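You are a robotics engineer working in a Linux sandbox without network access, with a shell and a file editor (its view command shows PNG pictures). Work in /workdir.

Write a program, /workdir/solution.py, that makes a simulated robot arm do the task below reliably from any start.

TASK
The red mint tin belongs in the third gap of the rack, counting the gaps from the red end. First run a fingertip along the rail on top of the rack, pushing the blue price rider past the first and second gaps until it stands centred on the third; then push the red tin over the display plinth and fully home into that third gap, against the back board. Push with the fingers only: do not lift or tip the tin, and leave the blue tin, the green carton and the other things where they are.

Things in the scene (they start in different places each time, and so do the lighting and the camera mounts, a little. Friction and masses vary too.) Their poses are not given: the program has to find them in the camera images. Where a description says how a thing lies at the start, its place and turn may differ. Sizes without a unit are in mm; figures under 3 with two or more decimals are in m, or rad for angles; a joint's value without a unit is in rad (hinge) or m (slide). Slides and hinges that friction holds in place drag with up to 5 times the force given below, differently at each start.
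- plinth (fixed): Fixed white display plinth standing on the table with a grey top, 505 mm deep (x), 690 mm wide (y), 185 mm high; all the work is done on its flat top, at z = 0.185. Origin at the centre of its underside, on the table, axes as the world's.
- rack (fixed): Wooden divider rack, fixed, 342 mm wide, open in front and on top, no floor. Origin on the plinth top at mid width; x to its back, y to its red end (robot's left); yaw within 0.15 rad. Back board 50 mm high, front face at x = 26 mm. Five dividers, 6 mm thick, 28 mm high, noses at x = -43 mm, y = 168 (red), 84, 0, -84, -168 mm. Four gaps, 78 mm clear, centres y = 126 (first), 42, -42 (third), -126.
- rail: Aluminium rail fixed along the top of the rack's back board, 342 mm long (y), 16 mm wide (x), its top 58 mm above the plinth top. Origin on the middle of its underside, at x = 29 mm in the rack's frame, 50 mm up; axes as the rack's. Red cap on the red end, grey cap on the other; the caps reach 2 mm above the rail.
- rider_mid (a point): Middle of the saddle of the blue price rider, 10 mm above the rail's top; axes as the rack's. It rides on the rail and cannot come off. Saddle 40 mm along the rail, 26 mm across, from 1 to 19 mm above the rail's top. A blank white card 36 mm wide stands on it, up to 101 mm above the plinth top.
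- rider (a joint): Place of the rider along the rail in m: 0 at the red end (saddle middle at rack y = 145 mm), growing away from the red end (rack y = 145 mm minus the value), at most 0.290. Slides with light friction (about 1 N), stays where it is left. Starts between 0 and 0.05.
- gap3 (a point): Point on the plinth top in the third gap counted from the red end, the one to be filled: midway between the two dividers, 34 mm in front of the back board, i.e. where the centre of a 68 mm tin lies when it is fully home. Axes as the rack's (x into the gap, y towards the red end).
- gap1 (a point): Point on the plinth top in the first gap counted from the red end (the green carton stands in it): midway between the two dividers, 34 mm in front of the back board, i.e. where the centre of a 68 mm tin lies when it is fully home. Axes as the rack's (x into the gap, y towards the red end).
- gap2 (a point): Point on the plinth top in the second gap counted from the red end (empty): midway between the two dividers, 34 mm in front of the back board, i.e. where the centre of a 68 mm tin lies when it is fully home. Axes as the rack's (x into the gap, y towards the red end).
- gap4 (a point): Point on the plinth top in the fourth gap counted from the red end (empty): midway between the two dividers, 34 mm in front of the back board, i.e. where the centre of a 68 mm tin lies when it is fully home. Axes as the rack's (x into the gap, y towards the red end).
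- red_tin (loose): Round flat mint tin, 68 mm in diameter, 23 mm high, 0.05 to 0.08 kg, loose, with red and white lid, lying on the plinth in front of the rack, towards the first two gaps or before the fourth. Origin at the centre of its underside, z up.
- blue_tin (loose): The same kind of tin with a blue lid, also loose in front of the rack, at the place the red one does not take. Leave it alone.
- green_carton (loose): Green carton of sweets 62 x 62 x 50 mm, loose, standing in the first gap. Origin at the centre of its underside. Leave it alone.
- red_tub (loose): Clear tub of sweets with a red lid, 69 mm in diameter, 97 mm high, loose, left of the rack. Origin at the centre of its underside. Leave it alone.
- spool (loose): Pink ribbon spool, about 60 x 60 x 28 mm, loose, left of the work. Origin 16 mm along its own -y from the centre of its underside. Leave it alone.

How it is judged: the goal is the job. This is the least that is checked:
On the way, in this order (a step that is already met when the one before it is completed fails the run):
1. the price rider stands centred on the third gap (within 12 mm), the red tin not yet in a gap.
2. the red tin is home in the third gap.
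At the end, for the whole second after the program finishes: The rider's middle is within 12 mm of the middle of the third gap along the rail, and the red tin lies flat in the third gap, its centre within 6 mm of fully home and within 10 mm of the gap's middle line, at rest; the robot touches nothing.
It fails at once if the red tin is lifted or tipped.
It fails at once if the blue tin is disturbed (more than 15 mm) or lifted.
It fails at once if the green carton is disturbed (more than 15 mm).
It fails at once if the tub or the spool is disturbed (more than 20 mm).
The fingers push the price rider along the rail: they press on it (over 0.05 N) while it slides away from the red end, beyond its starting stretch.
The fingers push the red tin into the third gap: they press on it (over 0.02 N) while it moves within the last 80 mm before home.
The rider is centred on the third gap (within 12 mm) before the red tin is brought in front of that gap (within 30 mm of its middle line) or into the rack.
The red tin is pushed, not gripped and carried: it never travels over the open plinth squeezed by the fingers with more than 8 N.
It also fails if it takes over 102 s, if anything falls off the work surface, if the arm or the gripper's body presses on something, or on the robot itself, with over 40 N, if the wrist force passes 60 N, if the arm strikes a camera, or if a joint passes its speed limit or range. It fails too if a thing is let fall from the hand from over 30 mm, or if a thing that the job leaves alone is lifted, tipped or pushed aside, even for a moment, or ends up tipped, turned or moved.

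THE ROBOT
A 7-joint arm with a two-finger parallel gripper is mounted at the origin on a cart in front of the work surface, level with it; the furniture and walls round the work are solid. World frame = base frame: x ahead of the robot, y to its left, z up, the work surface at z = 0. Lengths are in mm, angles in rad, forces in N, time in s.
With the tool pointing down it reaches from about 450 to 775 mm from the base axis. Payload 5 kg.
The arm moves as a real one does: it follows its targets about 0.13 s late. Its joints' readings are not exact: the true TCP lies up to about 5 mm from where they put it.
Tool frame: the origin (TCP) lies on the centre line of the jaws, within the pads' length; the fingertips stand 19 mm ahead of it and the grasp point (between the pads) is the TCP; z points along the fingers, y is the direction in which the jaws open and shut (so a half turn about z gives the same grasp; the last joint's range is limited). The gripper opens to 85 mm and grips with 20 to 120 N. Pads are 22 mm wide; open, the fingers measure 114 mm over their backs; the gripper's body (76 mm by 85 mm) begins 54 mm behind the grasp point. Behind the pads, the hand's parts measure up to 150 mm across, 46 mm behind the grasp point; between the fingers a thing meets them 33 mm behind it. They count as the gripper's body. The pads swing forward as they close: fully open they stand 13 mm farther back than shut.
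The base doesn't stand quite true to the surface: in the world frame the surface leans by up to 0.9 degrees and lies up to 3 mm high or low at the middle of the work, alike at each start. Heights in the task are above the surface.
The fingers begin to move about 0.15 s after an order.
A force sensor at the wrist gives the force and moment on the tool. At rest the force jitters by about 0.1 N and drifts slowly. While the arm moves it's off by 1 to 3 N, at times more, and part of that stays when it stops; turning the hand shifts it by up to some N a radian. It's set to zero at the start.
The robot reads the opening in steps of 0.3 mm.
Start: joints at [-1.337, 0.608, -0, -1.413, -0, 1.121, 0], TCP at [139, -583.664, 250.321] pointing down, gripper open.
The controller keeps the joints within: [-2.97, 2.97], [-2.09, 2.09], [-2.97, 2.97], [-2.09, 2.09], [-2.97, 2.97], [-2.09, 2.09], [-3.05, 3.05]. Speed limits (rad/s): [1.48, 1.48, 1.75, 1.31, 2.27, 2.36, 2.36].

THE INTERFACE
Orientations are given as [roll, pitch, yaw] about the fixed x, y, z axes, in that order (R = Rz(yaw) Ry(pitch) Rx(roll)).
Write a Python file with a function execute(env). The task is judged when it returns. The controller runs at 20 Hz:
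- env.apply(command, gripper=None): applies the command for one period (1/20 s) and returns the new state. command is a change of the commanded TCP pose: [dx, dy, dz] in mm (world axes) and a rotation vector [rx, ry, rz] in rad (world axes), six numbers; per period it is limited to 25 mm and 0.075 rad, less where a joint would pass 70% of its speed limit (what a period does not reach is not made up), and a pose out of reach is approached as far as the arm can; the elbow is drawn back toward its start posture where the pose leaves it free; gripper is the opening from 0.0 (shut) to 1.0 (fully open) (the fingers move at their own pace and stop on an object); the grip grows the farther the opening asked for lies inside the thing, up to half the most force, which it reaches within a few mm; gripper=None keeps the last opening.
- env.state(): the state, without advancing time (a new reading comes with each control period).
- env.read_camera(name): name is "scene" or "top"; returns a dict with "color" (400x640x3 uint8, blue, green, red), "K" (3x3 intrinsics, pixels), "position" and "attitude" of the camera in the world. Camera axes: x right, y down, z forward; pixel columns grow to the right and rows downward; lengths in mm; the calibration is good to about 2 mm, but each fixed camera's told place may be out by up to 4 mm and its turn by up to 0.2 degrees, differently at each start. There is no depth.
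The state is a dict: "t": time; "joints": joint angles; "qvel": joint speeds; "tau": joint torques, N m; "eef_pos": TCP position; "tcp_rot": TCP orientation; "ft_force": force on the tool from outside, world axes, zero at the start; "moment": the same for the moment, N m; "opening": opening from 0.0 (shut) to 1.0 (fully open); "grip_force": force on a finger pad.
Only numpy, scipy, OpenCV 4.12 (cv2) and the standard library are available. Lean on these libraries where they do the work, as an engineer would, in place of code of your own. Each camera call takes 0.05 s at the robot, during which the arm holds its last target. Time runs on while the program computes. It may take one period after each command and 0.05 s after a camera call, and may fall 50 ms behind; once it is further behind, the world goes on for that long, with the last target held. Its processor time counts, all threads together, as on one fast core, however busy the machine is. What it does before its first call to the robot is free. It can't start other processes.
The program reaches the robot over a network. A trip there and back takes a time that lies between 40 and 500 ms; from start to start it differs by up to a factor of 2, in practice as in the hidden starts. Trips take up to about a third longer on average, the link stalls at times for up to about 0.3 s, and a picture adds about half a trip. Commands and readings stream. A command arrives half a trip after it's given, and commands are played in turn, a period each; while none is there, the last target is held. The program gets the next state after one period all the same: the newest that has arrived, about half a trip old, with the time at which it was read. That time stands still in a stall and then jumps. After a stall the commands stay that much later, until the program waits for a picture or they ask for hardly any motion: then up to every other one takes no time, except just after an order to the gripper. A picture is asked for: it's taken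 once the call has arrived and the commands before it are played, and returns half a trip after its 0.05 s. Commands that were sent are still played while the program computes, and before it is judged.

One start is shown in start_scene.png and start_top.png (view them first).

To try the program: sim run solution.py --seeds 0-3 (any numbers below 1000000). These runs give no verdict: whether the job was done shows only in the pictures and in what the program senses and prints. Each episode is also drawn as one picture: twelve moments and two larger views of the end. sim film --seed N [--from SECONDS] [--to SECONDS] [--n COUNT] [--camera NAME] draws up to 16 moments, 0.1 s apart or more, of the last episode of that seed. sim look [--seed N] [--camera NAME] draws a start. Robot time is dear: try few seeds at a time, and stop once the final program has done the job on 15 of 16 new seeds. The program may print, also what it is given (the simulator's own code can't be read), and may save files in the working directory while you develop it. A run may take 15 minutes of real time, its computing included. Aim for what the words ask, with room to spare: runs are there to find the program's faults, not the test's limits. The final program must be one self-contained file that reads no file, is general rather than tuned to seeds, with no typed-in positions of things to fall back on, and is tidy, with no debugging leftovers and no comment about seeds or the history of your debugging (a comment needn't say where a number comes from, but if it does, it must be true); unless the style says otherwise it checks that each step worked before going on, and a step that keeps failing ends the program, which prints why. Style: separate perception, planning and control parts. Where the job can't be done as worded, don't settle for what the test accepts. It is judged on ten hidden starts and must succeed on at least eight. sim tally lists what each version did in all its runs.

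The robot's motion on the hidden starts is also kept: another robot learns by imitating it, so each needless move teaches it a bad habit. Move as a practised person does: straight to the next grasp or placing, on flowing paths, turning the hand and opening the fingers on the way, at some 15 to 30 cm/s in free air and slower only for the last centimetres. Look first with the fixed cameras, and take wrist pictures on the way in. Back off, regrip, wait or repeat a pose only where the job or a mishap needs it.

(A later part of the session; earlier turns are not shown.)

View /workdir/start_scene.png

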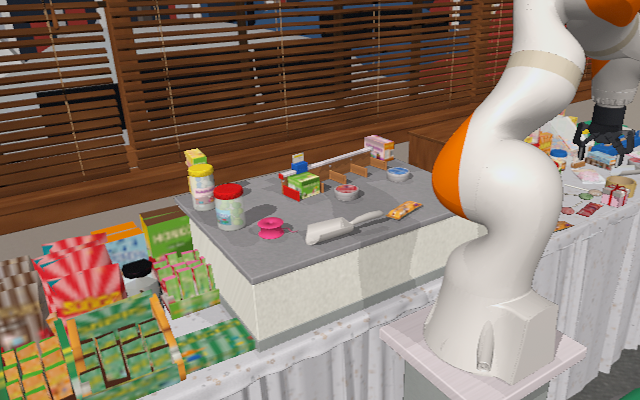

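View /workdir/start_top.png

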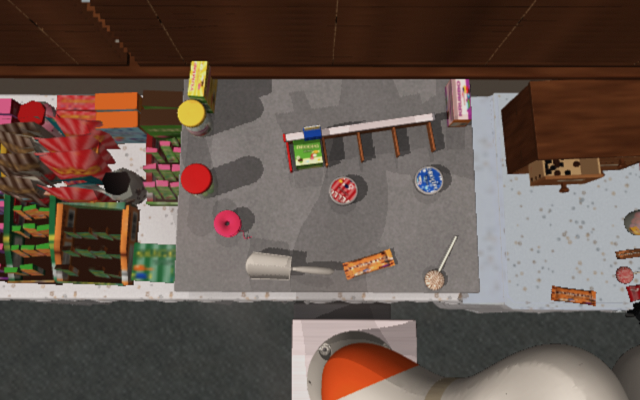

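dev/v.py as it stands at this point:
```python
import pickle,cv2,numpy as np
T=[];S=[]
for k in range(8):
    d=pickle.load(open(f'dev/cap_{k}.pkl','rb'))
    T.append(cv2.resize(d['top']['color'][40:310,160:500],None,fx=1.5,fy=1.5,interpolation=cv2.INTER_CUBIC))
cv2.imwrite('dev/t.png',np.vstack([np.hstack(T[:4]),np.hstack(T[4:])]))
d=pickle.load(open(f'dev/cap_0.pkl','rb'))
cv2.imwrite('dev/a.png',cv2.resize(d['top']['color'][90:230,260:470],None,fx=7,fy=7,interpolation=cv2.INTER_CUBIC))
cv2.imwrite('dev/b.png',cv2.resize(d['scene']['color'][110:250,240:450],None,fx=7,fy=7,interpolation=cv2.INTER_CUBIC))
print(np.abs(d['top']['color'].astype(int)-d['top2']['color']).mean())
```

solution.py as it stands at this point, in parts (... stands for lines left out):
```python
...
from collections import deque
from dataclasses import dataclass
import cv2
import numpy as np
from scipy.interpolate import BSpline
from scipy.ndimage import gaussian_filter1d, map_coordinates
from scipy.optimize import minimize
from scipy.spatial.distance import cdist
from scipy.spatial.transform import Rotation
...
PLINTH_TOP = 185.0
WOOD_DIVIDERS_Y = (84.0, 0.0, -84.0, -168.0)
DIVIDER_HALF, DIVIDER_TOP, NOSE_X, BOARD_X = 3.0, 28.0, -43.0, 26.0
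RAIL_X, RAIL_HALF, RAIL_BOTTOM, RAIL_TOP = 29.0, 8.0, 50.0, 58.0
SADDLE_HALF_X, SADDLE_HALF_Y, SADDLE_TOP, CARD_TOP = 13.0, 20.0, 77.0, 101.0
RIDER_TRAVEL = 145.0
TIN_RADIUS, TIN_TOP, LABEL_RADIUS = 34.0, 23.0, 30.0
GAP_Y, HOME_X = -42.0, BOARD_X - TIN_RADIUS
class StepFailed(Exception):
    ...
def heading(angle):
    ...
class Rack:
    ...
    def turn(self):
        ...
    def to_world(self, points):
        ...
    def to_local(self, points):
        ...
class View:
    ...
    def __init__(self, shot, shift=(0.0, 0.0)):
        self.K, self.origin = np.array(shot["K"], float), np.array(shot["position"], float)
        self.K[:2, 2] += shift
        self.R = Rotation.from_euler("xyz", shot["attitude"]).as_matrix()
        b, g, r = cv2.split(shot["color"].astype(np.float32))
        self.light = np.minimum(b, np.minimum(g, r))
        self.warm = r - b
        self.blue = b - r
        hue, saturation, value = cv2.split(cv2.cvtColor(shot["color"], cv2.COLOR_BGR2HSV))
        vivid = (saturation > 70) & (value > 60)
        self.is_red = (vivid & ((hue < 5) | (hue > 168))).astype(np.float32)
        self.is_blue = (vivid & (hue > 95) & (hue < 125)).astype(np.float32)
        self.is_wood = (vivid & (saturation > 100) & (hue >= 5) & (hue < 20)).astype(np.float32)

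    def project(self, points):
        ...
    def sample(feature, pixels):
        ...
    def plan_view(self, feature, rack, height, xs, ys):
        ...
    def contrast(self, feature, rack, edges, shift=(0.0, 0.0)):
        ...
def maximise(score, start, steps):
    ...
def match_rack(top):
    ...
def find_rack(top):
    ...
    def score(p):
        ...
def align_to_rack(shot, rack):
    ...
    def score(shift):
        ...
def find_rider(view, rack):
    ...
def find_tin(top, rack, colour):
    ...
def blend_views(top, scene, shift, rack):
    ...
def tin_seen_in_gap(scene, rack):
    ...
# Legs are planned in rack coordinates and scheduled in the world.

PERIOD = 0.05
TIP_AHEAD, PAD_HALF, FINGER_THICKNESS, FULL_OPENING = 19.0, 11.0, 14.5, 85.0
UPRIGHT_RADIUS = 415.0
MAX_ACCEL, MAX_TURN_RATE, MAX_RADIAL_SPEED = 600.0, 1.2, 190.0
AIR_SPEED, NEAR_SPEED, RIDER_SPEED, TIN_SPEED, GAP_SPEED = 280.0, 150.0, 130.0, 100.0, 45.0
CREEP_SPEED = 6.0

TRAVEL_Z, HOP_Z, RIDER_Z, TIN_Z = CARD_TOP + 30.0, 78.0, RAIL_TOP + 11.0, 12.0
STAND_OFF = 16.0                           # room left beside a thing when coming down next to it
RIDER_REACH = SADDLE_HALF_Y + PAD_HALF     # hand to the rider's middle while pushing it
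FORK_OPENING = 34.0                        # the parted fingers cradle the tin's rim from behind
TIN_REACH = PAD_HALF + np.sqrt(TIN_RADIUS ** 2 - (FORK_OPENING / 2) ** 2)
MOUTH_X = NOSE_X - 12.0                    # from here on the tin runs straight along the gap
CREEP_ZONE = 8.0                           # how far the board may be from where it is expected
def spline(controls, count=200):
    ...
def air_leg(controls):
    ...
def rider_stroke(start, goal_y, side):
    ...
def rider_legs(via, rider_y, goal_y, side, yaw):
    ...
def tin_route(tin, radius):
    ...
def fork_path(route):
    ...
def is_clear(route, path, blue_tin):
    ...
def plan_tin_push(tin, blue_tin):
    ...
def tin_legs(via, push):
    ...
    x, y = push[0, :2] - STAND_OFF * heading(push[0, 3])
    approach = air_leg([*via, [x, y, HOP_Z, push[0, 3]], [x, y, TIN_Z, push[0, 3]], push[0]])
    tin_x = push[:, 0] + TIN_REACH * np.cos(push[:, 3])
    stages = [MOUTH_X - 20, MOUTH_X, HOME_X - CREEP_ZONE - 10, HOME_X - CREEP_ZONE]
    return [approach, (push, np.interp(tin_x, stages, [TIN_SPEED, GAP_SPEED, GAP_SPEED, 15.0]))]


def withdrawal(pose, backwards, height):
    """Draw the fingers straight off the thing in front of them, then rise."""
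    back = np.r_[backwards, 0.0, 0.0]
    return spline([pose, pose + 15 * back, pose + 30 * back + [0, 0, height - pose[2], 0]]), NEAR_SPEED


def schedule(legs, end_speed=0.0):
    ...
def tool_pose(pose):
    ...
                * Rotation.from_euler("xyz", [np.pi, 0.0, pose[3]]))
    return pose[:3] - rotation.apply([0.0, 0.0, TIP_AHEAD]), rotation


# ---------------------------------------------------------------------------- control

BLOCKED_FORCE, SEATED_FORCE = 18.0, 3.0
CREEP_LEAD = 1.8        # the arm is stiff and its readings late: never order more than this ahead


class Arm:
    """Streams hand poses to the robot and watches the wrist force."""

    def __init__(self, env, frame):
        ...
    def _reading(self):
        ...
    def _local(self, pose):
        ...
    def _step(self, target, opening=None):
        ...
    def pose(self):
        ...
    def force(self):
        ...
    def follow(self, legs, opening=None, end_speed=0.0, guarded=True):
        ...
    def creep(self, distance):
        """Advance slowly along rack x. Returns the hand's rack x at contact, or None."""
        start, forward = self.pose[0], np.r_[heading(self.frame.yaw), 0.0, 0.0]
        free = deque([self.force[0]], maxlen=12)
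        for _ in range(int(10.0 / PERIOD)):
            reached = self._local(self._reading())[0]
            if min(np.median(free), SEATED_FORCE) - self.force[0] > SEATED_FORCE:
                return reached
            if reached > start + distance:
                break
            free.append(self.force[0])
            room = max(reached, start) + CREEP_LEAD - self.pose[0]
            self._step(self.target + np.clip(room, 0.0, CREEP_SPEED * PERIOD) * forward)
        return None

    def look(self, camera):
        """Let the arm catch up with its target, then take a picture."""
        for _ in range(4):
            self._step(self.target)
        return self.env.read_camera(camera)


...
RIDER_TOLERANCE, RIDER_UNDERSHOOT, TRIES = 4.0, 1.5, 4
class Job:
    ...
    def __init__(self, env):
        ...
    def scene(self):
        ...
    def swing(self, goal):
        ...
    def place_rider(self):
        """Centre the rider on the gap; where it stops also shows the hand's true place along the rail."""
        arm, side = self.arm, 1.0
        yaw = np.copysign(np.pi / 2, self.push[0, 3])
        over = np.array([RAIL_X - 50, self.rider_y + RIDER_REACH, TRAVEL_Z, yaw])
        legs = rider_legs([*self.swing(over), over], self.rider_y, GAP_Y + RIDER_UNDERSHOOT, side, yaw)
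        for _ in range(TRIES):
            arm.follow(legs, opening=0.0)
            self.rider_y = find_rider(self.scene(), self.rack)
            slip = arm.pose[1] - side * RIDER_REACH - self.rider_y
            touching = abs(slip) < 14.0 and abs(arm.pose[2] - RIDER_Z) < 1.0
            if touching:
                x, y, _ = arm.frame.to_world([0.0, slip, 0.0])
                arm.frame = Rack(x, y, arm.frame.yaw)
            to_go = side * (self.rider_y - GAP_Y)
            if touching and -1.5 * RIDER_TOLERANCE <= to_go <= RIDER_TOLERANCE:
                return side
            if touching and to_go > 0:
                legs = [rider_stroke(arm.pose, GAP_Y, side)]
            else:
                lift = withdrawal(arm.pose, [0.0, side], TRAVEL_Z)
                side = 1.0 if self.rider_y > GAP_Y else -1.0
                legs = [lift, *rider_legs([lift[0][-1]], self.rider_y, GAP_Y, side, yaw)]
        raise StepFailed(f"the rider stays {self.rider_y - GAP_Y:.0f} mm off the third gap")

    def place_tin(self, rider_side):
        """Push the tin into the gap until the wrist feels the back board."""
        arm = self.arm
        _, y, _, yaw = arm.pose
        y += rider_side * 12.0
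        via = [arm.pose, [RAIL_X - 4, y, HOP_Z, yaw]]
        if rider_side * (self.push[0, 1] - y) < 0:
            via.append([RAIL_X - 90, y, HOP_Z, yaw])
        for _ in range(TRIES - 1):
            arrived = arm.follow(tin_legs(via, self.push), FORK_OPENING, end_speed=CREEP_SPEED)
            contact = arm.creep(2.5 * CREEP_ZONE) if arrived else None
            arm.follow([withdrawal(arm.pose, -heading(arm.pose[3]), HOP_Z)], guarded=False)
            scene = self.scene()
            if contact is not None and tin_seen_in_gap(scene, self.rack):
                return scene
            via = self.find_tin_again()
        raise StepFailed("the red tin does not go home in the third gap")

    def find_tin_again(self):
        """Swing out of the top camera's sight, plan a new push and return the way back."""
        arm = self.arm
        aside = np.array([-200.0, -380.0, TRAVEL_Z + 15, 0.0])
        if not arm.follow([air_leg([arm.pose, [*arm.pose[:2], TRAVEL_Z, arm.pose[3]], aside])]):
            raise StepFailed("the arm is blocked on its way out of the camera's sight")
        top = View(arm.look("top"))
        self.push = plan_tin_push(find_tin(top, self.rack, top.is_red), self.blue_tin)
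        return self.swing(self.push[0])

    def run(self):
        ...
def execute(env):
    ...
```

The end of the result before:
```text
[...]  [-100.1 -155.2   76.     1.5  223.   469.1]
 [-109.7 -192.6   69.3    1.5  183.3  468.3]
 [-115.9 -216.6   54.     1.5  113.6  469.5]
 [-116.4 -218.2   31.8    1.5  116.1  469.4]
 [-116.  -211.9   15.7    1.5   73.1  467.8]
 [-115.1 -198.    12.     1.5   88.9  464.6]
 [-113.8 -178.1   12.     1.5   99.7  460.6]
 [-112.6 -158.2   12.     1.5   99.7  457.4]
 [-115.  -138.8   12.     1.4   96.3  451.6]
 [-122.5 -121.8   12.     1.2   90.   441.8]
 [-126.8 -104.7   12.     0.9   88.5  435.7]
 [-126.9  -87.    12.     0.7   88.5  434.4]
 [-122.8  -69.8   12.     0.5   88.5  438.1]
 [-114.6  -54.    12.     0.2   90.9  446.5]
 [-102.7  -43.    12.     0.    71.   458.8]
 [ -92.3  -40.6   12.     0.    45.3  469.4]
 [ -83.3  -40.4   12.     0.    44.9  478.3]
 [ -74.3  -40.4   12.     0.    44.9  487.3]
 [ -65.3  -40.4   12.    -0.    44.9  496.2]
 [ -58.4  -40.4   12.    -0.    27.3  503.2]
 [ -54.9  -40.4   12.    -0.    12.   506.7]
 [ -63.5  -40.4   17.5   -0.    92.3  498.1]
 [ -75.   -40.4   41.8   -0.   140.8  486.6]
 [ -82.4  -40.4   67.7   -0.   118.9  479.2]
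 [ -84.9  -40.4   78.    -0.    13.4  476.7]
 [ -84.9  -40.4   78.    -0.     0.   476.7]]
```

```bash
cd /workdir; cat solution.py dev/tail.py > dev/run.py; sim run dev/run.py --seeds 3-4
```

```text
seed 3: ran (19.58 s, 0.18 s of it while the program computed)
  peaks (forces smoothed over 0.04 s; joint_speed as a share of its limit): {'wrist_N': 11.89, 'joint_speed': 0.55}
  printed:
    rack [5.9864e+02 1.2104e+02 3.0000e-02] blend [1.9 2.1] push0 [-109.4  104.6   12.    -1.6]
    contact err 0.2 creep s 2.0500000000000003 F [-4.6  0.2  0.8]
    Done: the red tin is home and the rider 0.5 mm from the gap's middle.
    t 15.2417 slip 3.5 track [ 1.92  0.08 -7.22  0.  ] riders [np.float64(-2.0), np.float64(0.5)]
    TOP rider -1.5 tin [-1.   0.6] blue [0. 0.]
seed 4: ran (20.62 s, 0.23 s of it while the program computed)
  peaks (forces smoothed over 0.04 s; joint_speed as a share of its limit): {'wrist_N': 13.12, 'joint_speed': 0.59}
  printed:
    rack [ 5.1819e+02  4.8450e+01 -1.3000e-01] blend [1.5 1.6] push0 [-108.7  117.2   12.    -1.6]
    contact err 7.5 creep s 3.5500000000000003 F [-2.6  0.   1.8]
    Done: the red tin is home and the rider 7.0 mm from the gap's middle.
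    t 16.4417 slip -1.5 track [ 1.6  -0.18 -5.93  0.  ] riders [np.float64(3.0), np.float64(7.0)]
    TOP rider 1.5 tin [ 0.4 -1.5] blue [0. 0.]
seed 3 drawn, picture: /workdir/pics/film_12_3.png
seed 4 drawn, picture: /workdir/pics/film_12_4.png
2 run
```

View /workdir/pics/film_12_4.png

```bash
cd /workdir; cat > dev/l.py <<'E'
import sys,pickle; sys.path.insert(0,'.')
from solution import *
np.set_printoptions(suppress=True,linewidth=150)
rows=[]
for k in sys.argv[1:]:
    log,shots,r,sh=pickle.load(open(f'dev/log_{k}.pkl','rb')); r=Rack(*r)
    print(k,r)
    for i,(c,g,s) in enumerate(log):
        if i>80 and i%3==0:
            R=Rotation.from_euler('xyz',s['tcp_rot']); print(i,round(s['t'],2),r.to_local(s['eef_pos']+R.apply([0,0,19])).round(1),(s['ft_force']@r.turn()).round(1),round(s['opening']*85,1),round(s['grip_force'],1),s['joints'][3].round(2))
    row=[]
    for _,n,c in shots:
        if n=='scene':
            v=View(c,sh); o=v.project(r.to_world([0,-42,40])).astype(int)-[40,35]
            im=cv2.resize(c['color'][o[1]:o[1]+70,o[0]:o[0]+80],None,fx=8,fy=8,interpolation=cv2.INTER_NEAREST)
            y=find_rider(v,r)
            q=(v.project(r.to_world([(16,y-20,62),(16,y-20,74),(16,y+20,74),(16,y+20,62)]))-o+.5)*8-.5
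            cv2.polylines(im,[q.astype(np.int32)],True,(0,255,255))
            row.append(im)
    rows.append(np.hstack(row[-2:]))
cv2.imwrite('dev/a.png',np.vstack(rows))
E
python dev/l.py 0 1
```

View /workdir/dev/a.png

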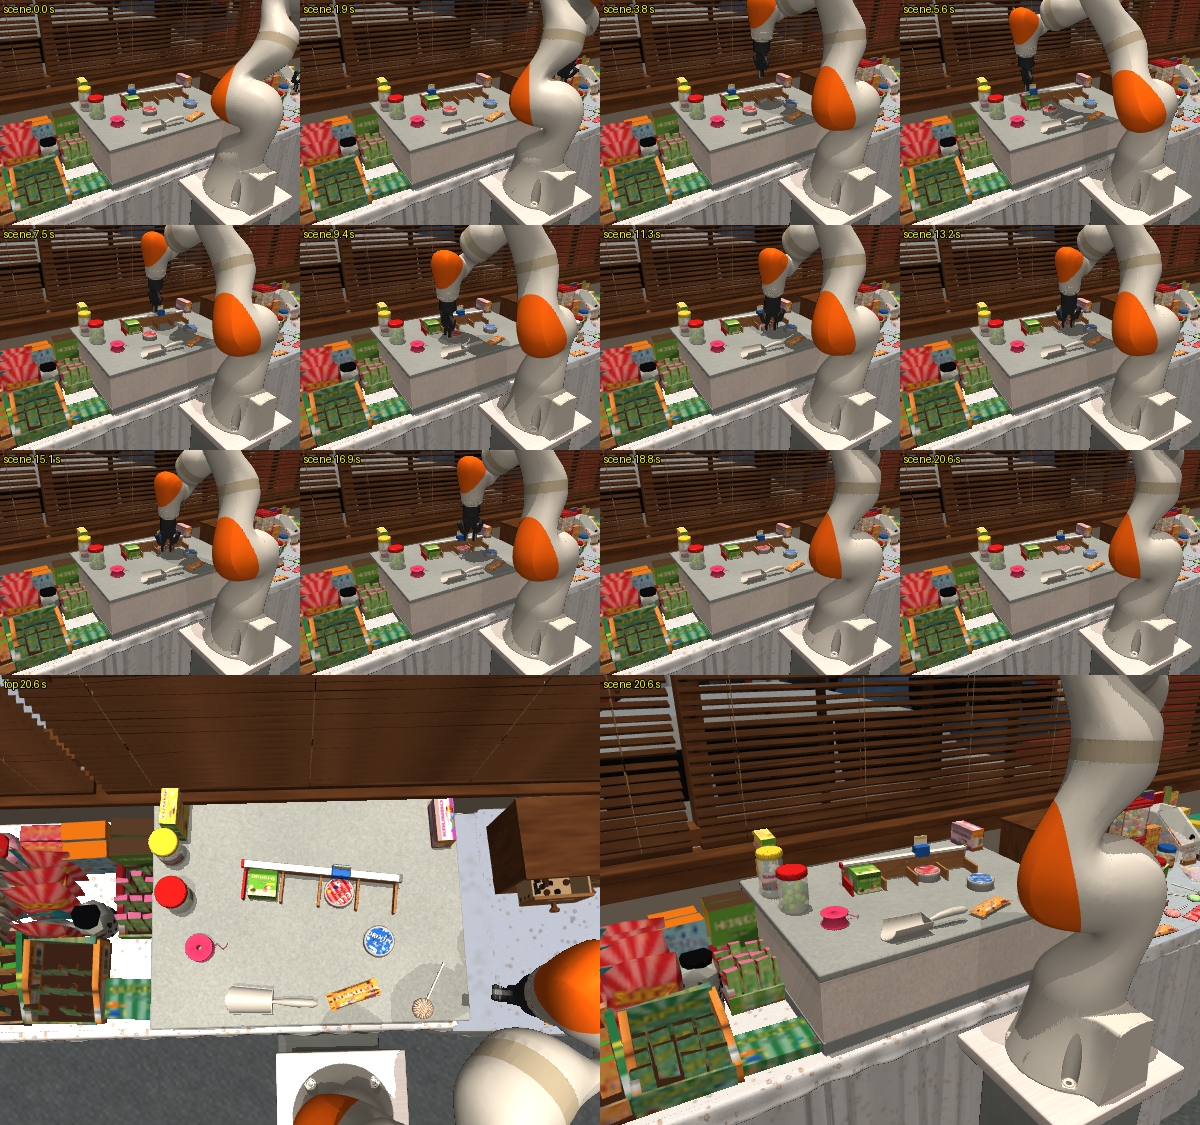

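```text
0 Rack(x=np.float64(598.6390694899279), y=np.float64(121.03965162779855), yaw=np.float64(0.02834814080397847))
81 4.65 [-13.4 149.5 132. ] [-0.1  0.7 -0.3] 0.0 0.0 -1.14
84 4.83 [ -0.3 174.8 131.2] [-0.6  1.8 -0.7] 0.0 0.0 -1.05
87 4.97 [ 11.8 182.9 130. ] [-0.5  0.2 -0.1] 0.0 0.0 -0.98
90 5.12 [ 24.5 187.5 121.5] [ 1.2 -0.4  0.6] 0.0 0.0 -0.93
93 5.27 [ 30.  189.3 103.3] [ 0.9 -0.2 -1.2] 0.0 0.0 -0.93
96 5.4 [ 30.8 188.3  87.6] [ 0.1  0.3 -0.5] 0.0 0.0 -0.95
99 5.56 [ 30.9 183.4  74.7] [ 0.6  0.1 -1.1] 0.0 0.0 -0.98
102 5.72 [ 30.9 174.   69.7] [-0.1  3.6  2.3] 0.0 1.1 -1.01
105 5.87 [ 31.  158.5  69.2] [-0.4  3.2  1.8] 0.0 1.2 -1.04
108 5.98 [ 31.  143.8  69.1] [-0.9  2.7  2.4] 0.0 1.2 -1.06
111 6.17 [ 31.  120.1  69.1] [-0.5  1.8  2.5] 0.0 1.2 -1.1
114 6.33 [31.1 99.7 69.1] [-0.8  2.5  2. ] 0.0 1.2 -1.13
117 6.46 [31.1 82.4 69.1] [0.4 2.  2.3] 0.0 1.2 -1.15
120 6.6 [31.1 64.1 69.2] [0.3 2.3 3.2] 0.0 1.2 -1.17
123 6.77 [31.1 42.5 69.1] [0.7 3.1 2.3] -0.0 1.2 -1.2
126 6.9 [31.1 25.3 69.1] [0.2 2.2 1.5] -0.0 1.2 -1.21
129 7.07 [31.1  7.4 69.2] [0.8 1.  2.2] -0.0 1.1 -1.22
132 7.2 [31.1 -1.1 69.1] [1.1 1.6 1.6] -0.0 1.1 -1.23
135 7.69 [31.1 -7.2 69.1] [0.6 1.7 1.4] -0.0 1.0 -1.23
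138 7.84 [31.  -7.2 69.1] [ 0.4  0.1 -0.8] -0.0 0.2 -1.23
141 7.96 [29.9 -5.6 70.1] [ 0.5 -1.1 -0.5] 4.7 0.0 -1.24
144 8.14 [19.5  7.7 74. ] [ 0.8 -1.1 -0.4] 31.9 0.0 -1.26
147 8.29 [-0.6 28.5 76.6] [ 0.5 -0.8  0.6] 34.0 0.0 -1.32
150 8.44 [-28.4  55.1  77.9] [-0.1  0.2  0. ] 34.0 0.0 -1.4
153 8.59 [-54.1  78.4  77.4] [ 0.1 -0.2  0.4] 34.0 0.0 -1.46
156 8.74 [-77.   99.1  73.8] [-0.6  0.5 -0.1] 34.0 0.0 -1.51
159 8.89 [-95.8 116.1  65.2] [-0.6  0.5 -0.2] 34.0 0.0 -1.56
162 9.04 [-105.2  124.4   52. ] [-0.7  1.2 -0.1] 34.0 0.0 -1.59
165 9.2 [-107.1  125.2   34.4] [-0.3  0.1 -0.6] 34.0 0.0 -1.61
168 9.34 [-107.4  121.9   21.3] [-0.7 -0.1 -1. ] 34.0 0.0 -1.63
171 9.49 [-107.5  114.5   13.7] [ 0.1  0.1 -0.5] 34.0 0.0 -1.65
174 9.65 [-107.5  101.7   12.1] [-0.4  0.1 -0.6] 34.0 0.3 -1.66
177 9.79 [-107.6   87.9   12. ] [-0.3  0.5 -0.2] 34.0 0.1 -1.68
180 9.93 [-109.2   74.    12. ] [-0.3 -0.6  0.6] 34.0 0.1 -1.7
183 10.09 [-114.9   60.    12. ] [ 0.3  0.3 -0.5] 34.0 0.1 -1.73
186 10.22 [-119.9   49.8   12. ] [-0.2 -0.2 -0.4] 34.0 0.1 -1.76
189 10.39 [-124.8   35.    12. ] [-0.3  1.2 -0.6] 34.0 0.1 -1.78
192 10.55 [-126.6   21.2   12. ] [-0.7  0.4 -0.1] 34.0 0.1 -1.8
195 10.69 [-126.     8.7   12. ] [-0.7 -0.  -0.2] 34.0 0.1 -1.81
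198 10.84 [-123.1   -4.2   12. ] [-0.6  0.5 -0.8] 34.0 0.1 -1.81
201 10.99 [-117.8  -16.4   12. ] [-0.2 -0.5 -0.1] 34.0 0.1 -1.8
204 11.08 [-113.3  -23.3   12. ] [-0.6  0.4 -1.1] 34.0 0.1 -1.79
207 11.29 [-101.7  -33.6   12. ] [-1.2 -0.5 -0.7] 34.0 0.1 -1.76
210 11.44 [-94.9 -35.7  12. ] [-1.1  0.1 -0.6] 34.0 0.1 -1.74
213 11.59 [-88.  -36.3  12. ] [-0.9 -0.3 -0.3] 34.0 0.1 -1.72
216 11.73 [-81.6 -36.4  12. ] [-0.6 -0.1 -0.6] 34.0 0.1 -1.7
219 11.88 [-75.3 -36.4  12. ] [-0.3 -0.1 -0.3] 34.0 0.1 -1.68
222 12.03 [-68.1 -36.4  12. ] [-0.7 -0.2 -0.4] 34.0 0.1 -1.66
225 12.18 [-62.2 -36.4  12. ] [-0.2 -0.2  0.2] 34.0 0.1 -1.64
228 12.33 [-57.5 -36.4  12. ] [-0.3 -0.5 -0.2] 34.0 0.1 -1.62
231 12.48 [-55.  -36.4  12. ] [-0.6 -0.1 -0.4] 34.0 0.1 -1.61
234 12.65 [-53.7 -36.4  12. ] [-0.6 -0.2 -0.6] 34.0 0.1 -1.61
237 12.77 [-53.  -36.4  12. ] [-0.7 -0.3 -0.2] 34.0 0.1 -1.61
240 12.94 [-52.4 -36.4  12. ] [-0.5 -0.  -0.5] 34.0 0.1 -1.6
243 13.1 [-51.5 -36.4  12. ] [-0.9 -0.  -0.5] 34.0 0.1 -1.6
246 13.24 [-50.9 -36.4  12. ] [-0.9 -0.2 -0.5] 34.0 0.1 -1.6
249 13.38 [-50.2 -36.4  12. ] [-0.4 -0.1 -0.4] 34.0 0.1 -1.6
252 13.53 [-49.5 -36.4  12. ] [-0.7  0.  -0.7] 34.0 0.1 -1.59
255 13.68 [-48.8 -36.4  12. ] [-0.5 -0.  -0.5] 34.0 0.1 -1.59
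258 13.82 [-48.1 -36.4  12. ] [-0.5 -0.3 -0.1] 34.0 0.1 -1.59
261 13.97 [-47.4 -36.4  12. ] [-0.8  0.2 -0.5] 34.0 0.1 -1.59
264 14.12 [-46.7 -36.4  12. ] [-1.4  0.4 -0.2] 34.0 0.4 -1.59
267 14.29 [-46.2 -36.4  11.9] [-6.   0.3  1.5] 34.0 2.6 -1.58
270 14.43 [-45.9 -36.4  11.9] [-10.4   0.3   3.9] 34.0 4.7 -1.58
273 14.59 [-46.5 -36.4  12.1] [-1.3 -0.1 -1.5] 34.0 0.5 -1.58
276 14.73 [-52.6 -36.4  17.4] [-0.5  0.1 -1.2] 34.0 0.0 -1.6
279 14.9 [-62.  -36.4  35.3] [-1.3 -0.7 -1.2] 34.0 0.0 -1.61
282 14.93 [-63.6 -36.4  39.6] [-1.2 -0.4 -0.4] 34.0 0.0 -1.62
285 15.19 [-72.3 -36.4  69. ] [-0.3 -0.1  1.3] 34.0 0.0 -1.61
1 Rack(x=np.float64(518.1914040963379), y=np.float64(48.45152934730885), yaw=np.float64(-0.1274911340380447))
81 4.75 [  8.3 155.6 130.6] [0.1 0.3 1.2] 0.0 0.0 -1.37
84 4.9 [ 21.7 160.7 124.2] [1.5 1.  0.8] 0.0 0.0 -1.33
87 5.04 [ 28.8 163.1 108.9] [0.9 0.8 0.2] 0.0 0.0 -1.32
90 5.17 [ 30.2 163.   93. ] [ 0.9  1.2 -0.8] 0.0 0.0 -1.34
93 5.35 [ 30.4 158.4  76.2] [-0.3  0.6 -1. ] 0.0 0.0 -1.37
96 5.5 [ 30.4 150.1  70.1] [ 0.3  0.8 -0.4] 0.0 0.0 -1.39
99 5.65 [ 30.5 136.1  69.2] [0.3 2.6 1.4] 0.0 0.8 -1.41
102 5.79 [ 30.6 118.4  69.1] [0.5 2.1 2.4] 0.0 0.8 -1.44
105 5.96 [30.6 96.8 69.1] [1.1 1.8 1.1] 0.0 0.8 -1.47
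108 6.1 [30.7 78.4 69.1] [1.1 2.4 1.2] 0.0 0.8 -1.49
111 6.22 [30.7 63.3 69.1] [1.9 2.5 1.5] 0.0 0.8 -1.5
114 6.4 [30.7 39.5 69.1] [2.  1.8 1.3] 0.0 0.8 -1.53
117 6.55 [30.7 20.2 69.1] [2.  1.7 1.3] 0.0 0.8 -1.54
120 6.71 [30.7  4.6 69.1] [1.6 1.1 0.7] 0.0 0.7 -1.56
123 7.26 [30.6 -7.8 69.1] [1.6 1.6 1.1] 0.0 0.6 -1.56
126 7.41 [30.4 -7.8 69.1] [ 0.4  0.2 -0.2] 0.0 0.0 -1.56
129 7.56 [28.3 -4.2 70.9] [ 0.9 -0.2  0.3] 10.6 0.0 -1.57
132 7.7 [19.3  7.4 74. ] [ 1.9 -0.   0.4] 31.9 0.0 -1.58
135 7.86 [-1.5 30.2 76.7] [1.8 0.3 0.6] 34.0 0.0 -1.63
138 8.01 [-29.   58.2  77.8] [0.1 1.2 0.4] 34.0 0.0 -1.68
141 8.17 [-56.2  84.6  77.2] [ 0.3 -0.8  0.3] 34.0 0.0 -1.73
144 8.3 [-74.5 102.1  74.5] [0.3 1.3 1.2] 34.0 0.0 -1.76
147 8.44 [-92.3 119.3  67.5] [-1.4  1.3  0.3] 34.0 0.0 -1.79
150 8.61 [-104.4  130.8   53.4] [-0.6  0.6  0.2] 34.0 0.0 -1.82
153 8.76 [-106.7  132.4   36.5] [ 0.3  1.3 -0.7] 34.0 0.0 -1.84
156 8.91 [-107.1  129.3   22.1] [ 0.4  1.3 -0.3] 34.0 0.0 -1.86
159 9.07 [-107.3  121.7   13.8] [ 0.3  1.  -0.3] 34.0 0.0 -1.88
162 9.21 [-107.3  110.6   12.2] [0.3 1.4 1. ] 34.0 0.2 -1.89
165 9.36 [-107.5   96.    12. ] [0.5 0.8 0.8] 34.0 0.1 -1.92
168 9.51 [-107.8   81.1   12. ] [0.5 0.5 0.5] 34.0 0.1 -1.94
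171 9.65 [-109.8   67.3   12. ] [1.  0.2 0.8] 34.0 0.1 -1.96
174 9.82 [-116.1   52.9   12. ] [0.7 0.1 0. ] 34.0 0.1 -1.99
177 9.97 [-121.9   40.6   12. ] [-0.1 -0.8  0.4] 34.0 0.1 -2.01
180 10.11 [-125.5   28.6   12. ] [-0.4 -0.1 -0.6] 34.0 0.1 -2.02
183 10.27 [-127.1   14.8   12. ] [ 0.3  0.8 -0.4] 34.0 0.1 -2.02
186 10.42 [-126.2    1.6   12. ] [-0.1  1.  -0.4] 34.0 0.1 -2.02
189 10.57 [-123.   -11.2   12. ] [0.9 0.1 0.4] 34.0 0.1 -2.02
192 10.7 [-118.2  -22.    12. ] [ 1.  -0.4 -0.3] 34.0 0.1 -2.02
195 10.86 [-109.9  -33.2   12. ] [ 0.7  0.  -0.1] 34.0 0.1 -2.02
198 10.99 [-102.1  -39.    12. ] [ 0.5  0.4 -0.4] 34.0 0.1 -2.02
201 11.12 [-95.1 -41.2  12. ] [ 0.2 -0.1  0.5] 34.0 0.1 -2.01
204 11.3 [-87.  -41.8  12. ] [ 0.4  0.1 -0.1] 34.0 0.1 -1.99
207 11.45 [-80.2 -41.9  12. ] [1.  0.7 0. ] 34.0 0.1 -1.97
210 11.61 [-73.1 -41.9  12. ] [0.6 0.3 0.1] 34.0 0.1 -1.95
213 11.75 [-66.8 -41.9  12. ] [1.1 0.4 0. ] 34.0 0.1 -1.93
216 11.91 [-60.7 -41.9  12. ] [ 0.6 -0.2  0.6] 34.0 0.1 -1.91
219 12.06 [-56.9 -41.9  12. ] [0.8 0.  0.1] 34.0 0.1 -1.9
222 12.18 [-55.2 -41.9  12. ] [1.1 0.5 0.3] 34.0 0.1 -1.9
225 12.3 [-54.3 -41.9  12. ] [0.8 0.1 0.1] 34.0 0.1 -1.89
228 12.51 [-53.3 -41.9  12. ] [1.  0.3 0.3] 34.0 0.1 -1.89
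231 12.66 [-52.7 -41.9  12. ] [0.7 0.6 0.3] 34.0 0.1 -1.89
234 12.81 [-52.  -41.9  12. ] [0.9 0.  0.5] 34.0 0.1 -1.89
237 12.96 [-51.3 -41.9  12. ] [0.4 0.1 0.3] 34.0 0.1 -1.89
240 13.11 [-50.6 -41.9  12. ] [0.6 0.2 0.1] 34.0 0.1 -1.88
243 13.25 [-49.9 -41.9  12. ] [0.7 0.4 0.6] 34.0 0.1 -1.88
246 13.42 [-49.2 -41.9  12. ] [0.6 0.7 0.5] 34.0 0.1 -1.88
249 13.57 [-48.4 -41.9  12. ] [0.8 0.3 0.2] 34.0 0.1 -1.88
252 13.71 [-47.7 -41.9  12. ] [0.7 0.6 0.4] 34.0 0.1 -1.88
255 13.86 [-47.1 -41.9  12. ] [0.9 0.1 0.1] 34.0 0.1 -1.87
258 14.02 [-46.2 -41.9  12. ] [0.9 0.3 0.6] 34.0 0.1 -1.87
261 14.17 [-45.6 -41.9  12. ] [1.1 0.2 0.4] 34.0 0.1 -1.87
264 14.29 [-44.9 -41.9  12. ] [ 0.7  0.1 -0.1] 34.0 0.1 -1.87
267 14.43 [-44.2 -41.9  12. ] [0.9 0.3 0.4] 34.0 0.1 -1.87
270 14.62 [-43.4 -41.9  12. ] [0.8 0.3 0.7] 34.0 0.1 -1.86
273 14.75 [-42.7 -41.9  12. ] [0.9 0.1 0.3] 34.0 0.1 -1.86
276 14.88 [-42.1 -41.9  12. ] [0.9 0.3 0.2] 34.0 0.1 -1.86
279 15.06 [-41.2 -41.9  12. ] [ 0.7 -0.3  0.2] 34.0 0.1 -1.86
282 15.21 [-40.6 -41.9  12. ] [ 1.1 -0.2  0.2] 34.0 0.1 -1.86
285 15.36 [-39.8 -41.9  12. ] [ 0.7 -0.2  0.2] 34.0 0.2 -1.85
288 15.5 [-39.4 -41.9  12. ] [-3.8  0.1  2.4] 34.0 2.0 -1.85
291 15.66 [-39.1 -42.   11.9] [-9.5 -0.1  5.8] 34.0 4.6 -1.85
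294 15.82 [-39.6 -41.9  12.2] [-0.2  0.  -0.7] 34.0 0.6 -1.85
297 15.96 [-45.7 -41.9  17.5] [ 1.2  0.2 -2. ] 34.0 0.0 -1.87
300 16.12 [-54.7 -41.9  34.3] [ 1.3  0.4 -0.8] 34.0 0.0 -1.88
303 16.25 [-60.7 -41.9  51.6] [-0.2 -0.4 -0.1] 34.0 0.0 -1.87
306 16.38 [-64.8 -41.9  66.5] [0.4 0.  0.5] 34.0 0.0 -1.87
```

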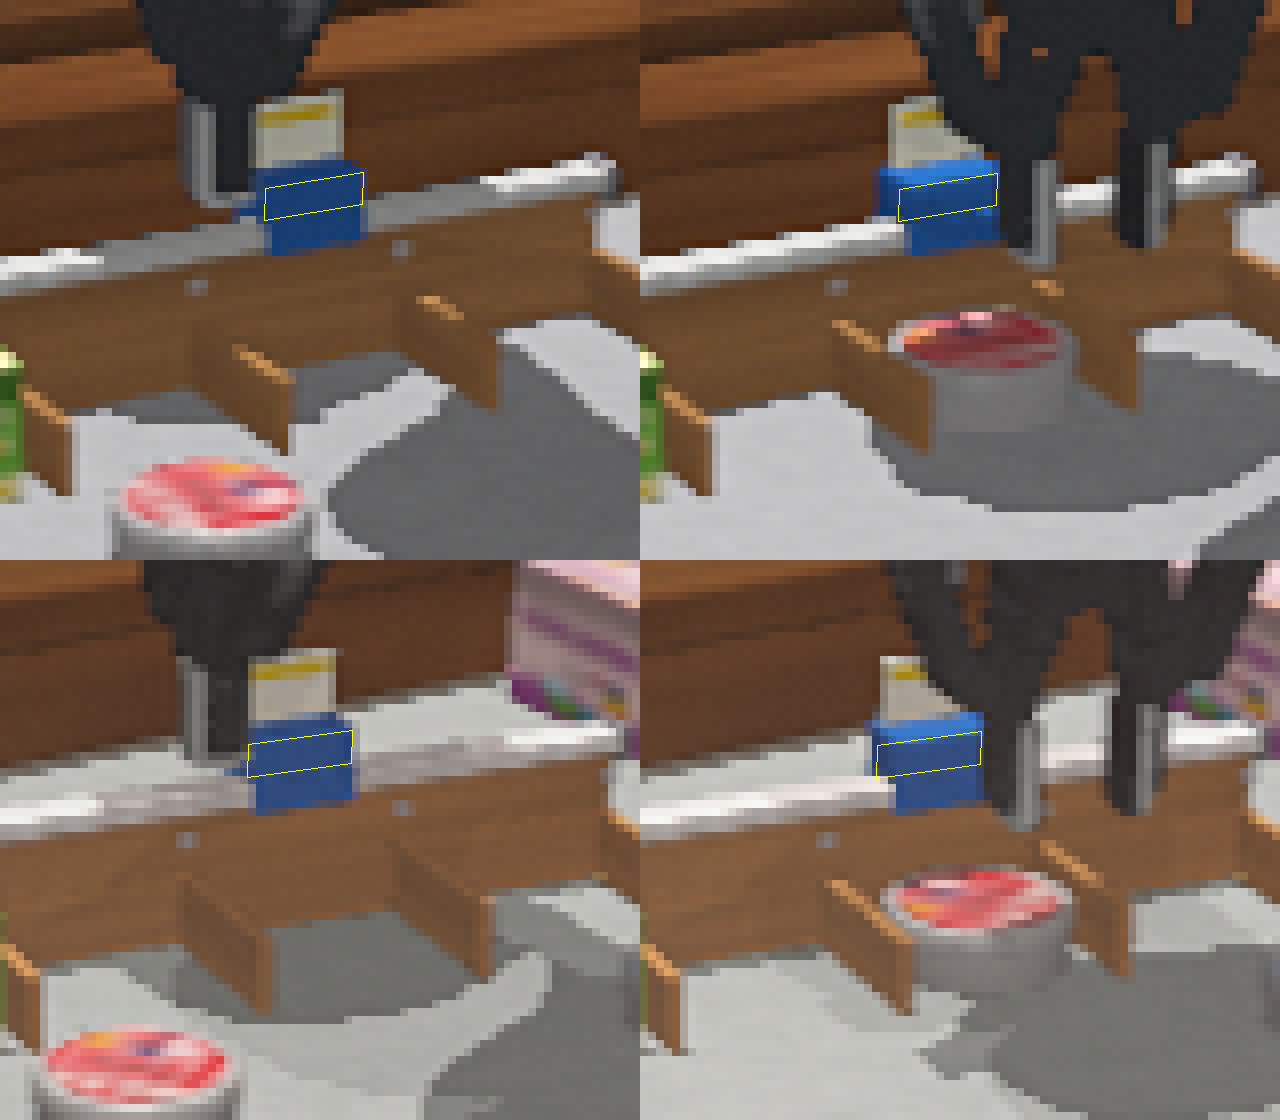

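```bash
cd /workdir; python - <<'E'
s=open('solution.py').read()
def R(a,b):
    global s
    assert s.count(a)==1,a
    s=s.replace(a,b)
R("min(np.median(free), SEATED_FORCE)","max(np.median(free), -SEATED_FORCE)")
R("18.0, 3.0","18.0, 5.0"); R("CREEP_LEAD = 1.8","CREEP_LEAD = 2.4"); R("CREEP_SPEED = 6.0","CREEP_SPEED = 8.0")
R("RAIL_TOP + 11.0","RAIL_TOP + 12.0"); R("(value > 60)","(value > 40)")
R("-heading(arm.pose[3]), HOP_Z)]","-heading(arm.pose[3]), TRAVEL_Z)]")
R("[air_leg([arm.pose, [*arm.pose[:2], TRAVEL_Z, arm.pose[3]], aside])]","[air_leg([arm.pose, aside])]")
R("""    back = np.r_[backwards, 0.0, 0.0]
    return spline([pose, pose + 15 * back, pose + 30 * back + [0, 0, height - pose[2], 0]]), NEAR_SPEED""",
"""    back, up = np.r_[backwards, 0.0, 0.0], np.array([0.0, 0.0, TRAVEL_Z - pose[2], 0.0])
    return spline([pose, pose + 20 * back, pose + 30 * back + up]), 200.0""")
R("def withdrawal(pose, backwards, height)","def withdrawal(pose, backwards)")
R("-heading(arm.pose[3]), TRAVEL_Z)]","-heading(arm.pose[3]))]"); R("[0.0, side], TRAVEL_Z)","[0.0, side])")
R("        return self.env.read_camera(camera)","        shot = self.env.read_camera(camera)\n        self.state = self.env.state()\n        return shot")
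open('solution.py','w').write(s)
E
for i in $(seq 100 139); do sim look --seed $i --camera top >/dev/null; done; python -c "
import cv2;print(cv2.imread('pics/look_100.png').shape)"
cat > dev/lk.py <<'E'
import sys,pickle; sys.path.insert(0,'.')
from solution import *
c=pickle.load(open('dev/cap_0.pkl','rb'))['top']; c['position']=np.array([262,112,1467.]); c['attitude']=np.array([-2.98,-.01,-1.58])
T=[]
for i in range(100,140):
    im=cv2.imread(f'pics/look_{i}.png'); c['color']=cv2.resize(im,(640,400),interpolation=cv2.INTER_AREA); T.append(c['color'][50:290,160:500])
    try:
        v=View(c); r=find_rack(v); a=find_tin(v,r,v.is_red); b=find_tin(v,r,v.is_blue); p=plan_tin_push(a,b)
        W=r.to_world(p[:,:3])
        print(i,np.round([r.x,r.y,r.yaw*100]),find_rider(v,r),a.round(),b.round(),len(p),np.hypot(W[:,0],W[:,1]).min().round())
    except StepFailed as e: print(i,e)
cv2.imwrite('dev/t.png',np.vstack([np.hstack(T[i:i+5]) for i in range(0,40,5)]))
E
python dev/lk.py
```

View /workdir/dev/t.png

```text
[ WARN:0@0.009] global loadsave.cpp:275 findDecoder imread_('pics/look_100.png'): can't open/read file: check file path/integrity
Traceback (most recent call last):
  File "<string>", line 2, in <module>
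    import cv2;print(cv2.imread('pics/look_100.png').shape)
                     ^^^^^^^^^^^^^^^^^^^^^^^^^^^^^^^^^^^^^
AttributeError: 'NoneType' object has no attribute 'shape'
[ WARN:0@0.382] global loadsave.cpp:275 findDecoder imread_('pics/look_100.png'): can't open/read file: check file path/integrity
Traceback (most recent call last):
  File "/workdir/dev/lk.py", line 6, in <module>
    im=cv2.imread(f'pics/look_{i}.png'); c['color']=cv2.resize(im,(640,400),interpolation=cv2.INTER_AREA); T.append(c['color'][50:290,160:500])
                                                    ~~~~~~~~~~^^^^^^^^^^^^^^^^^^^^^^^^^^^^^^^^^^^^^^^^^^^
cv2.error: OpenCV(4.12.0) /io/opencv/modules/imgproc/src/resize.cpp:4208: error: (-215:Assertion failed) !ssize.empty() in function 'resize'
```

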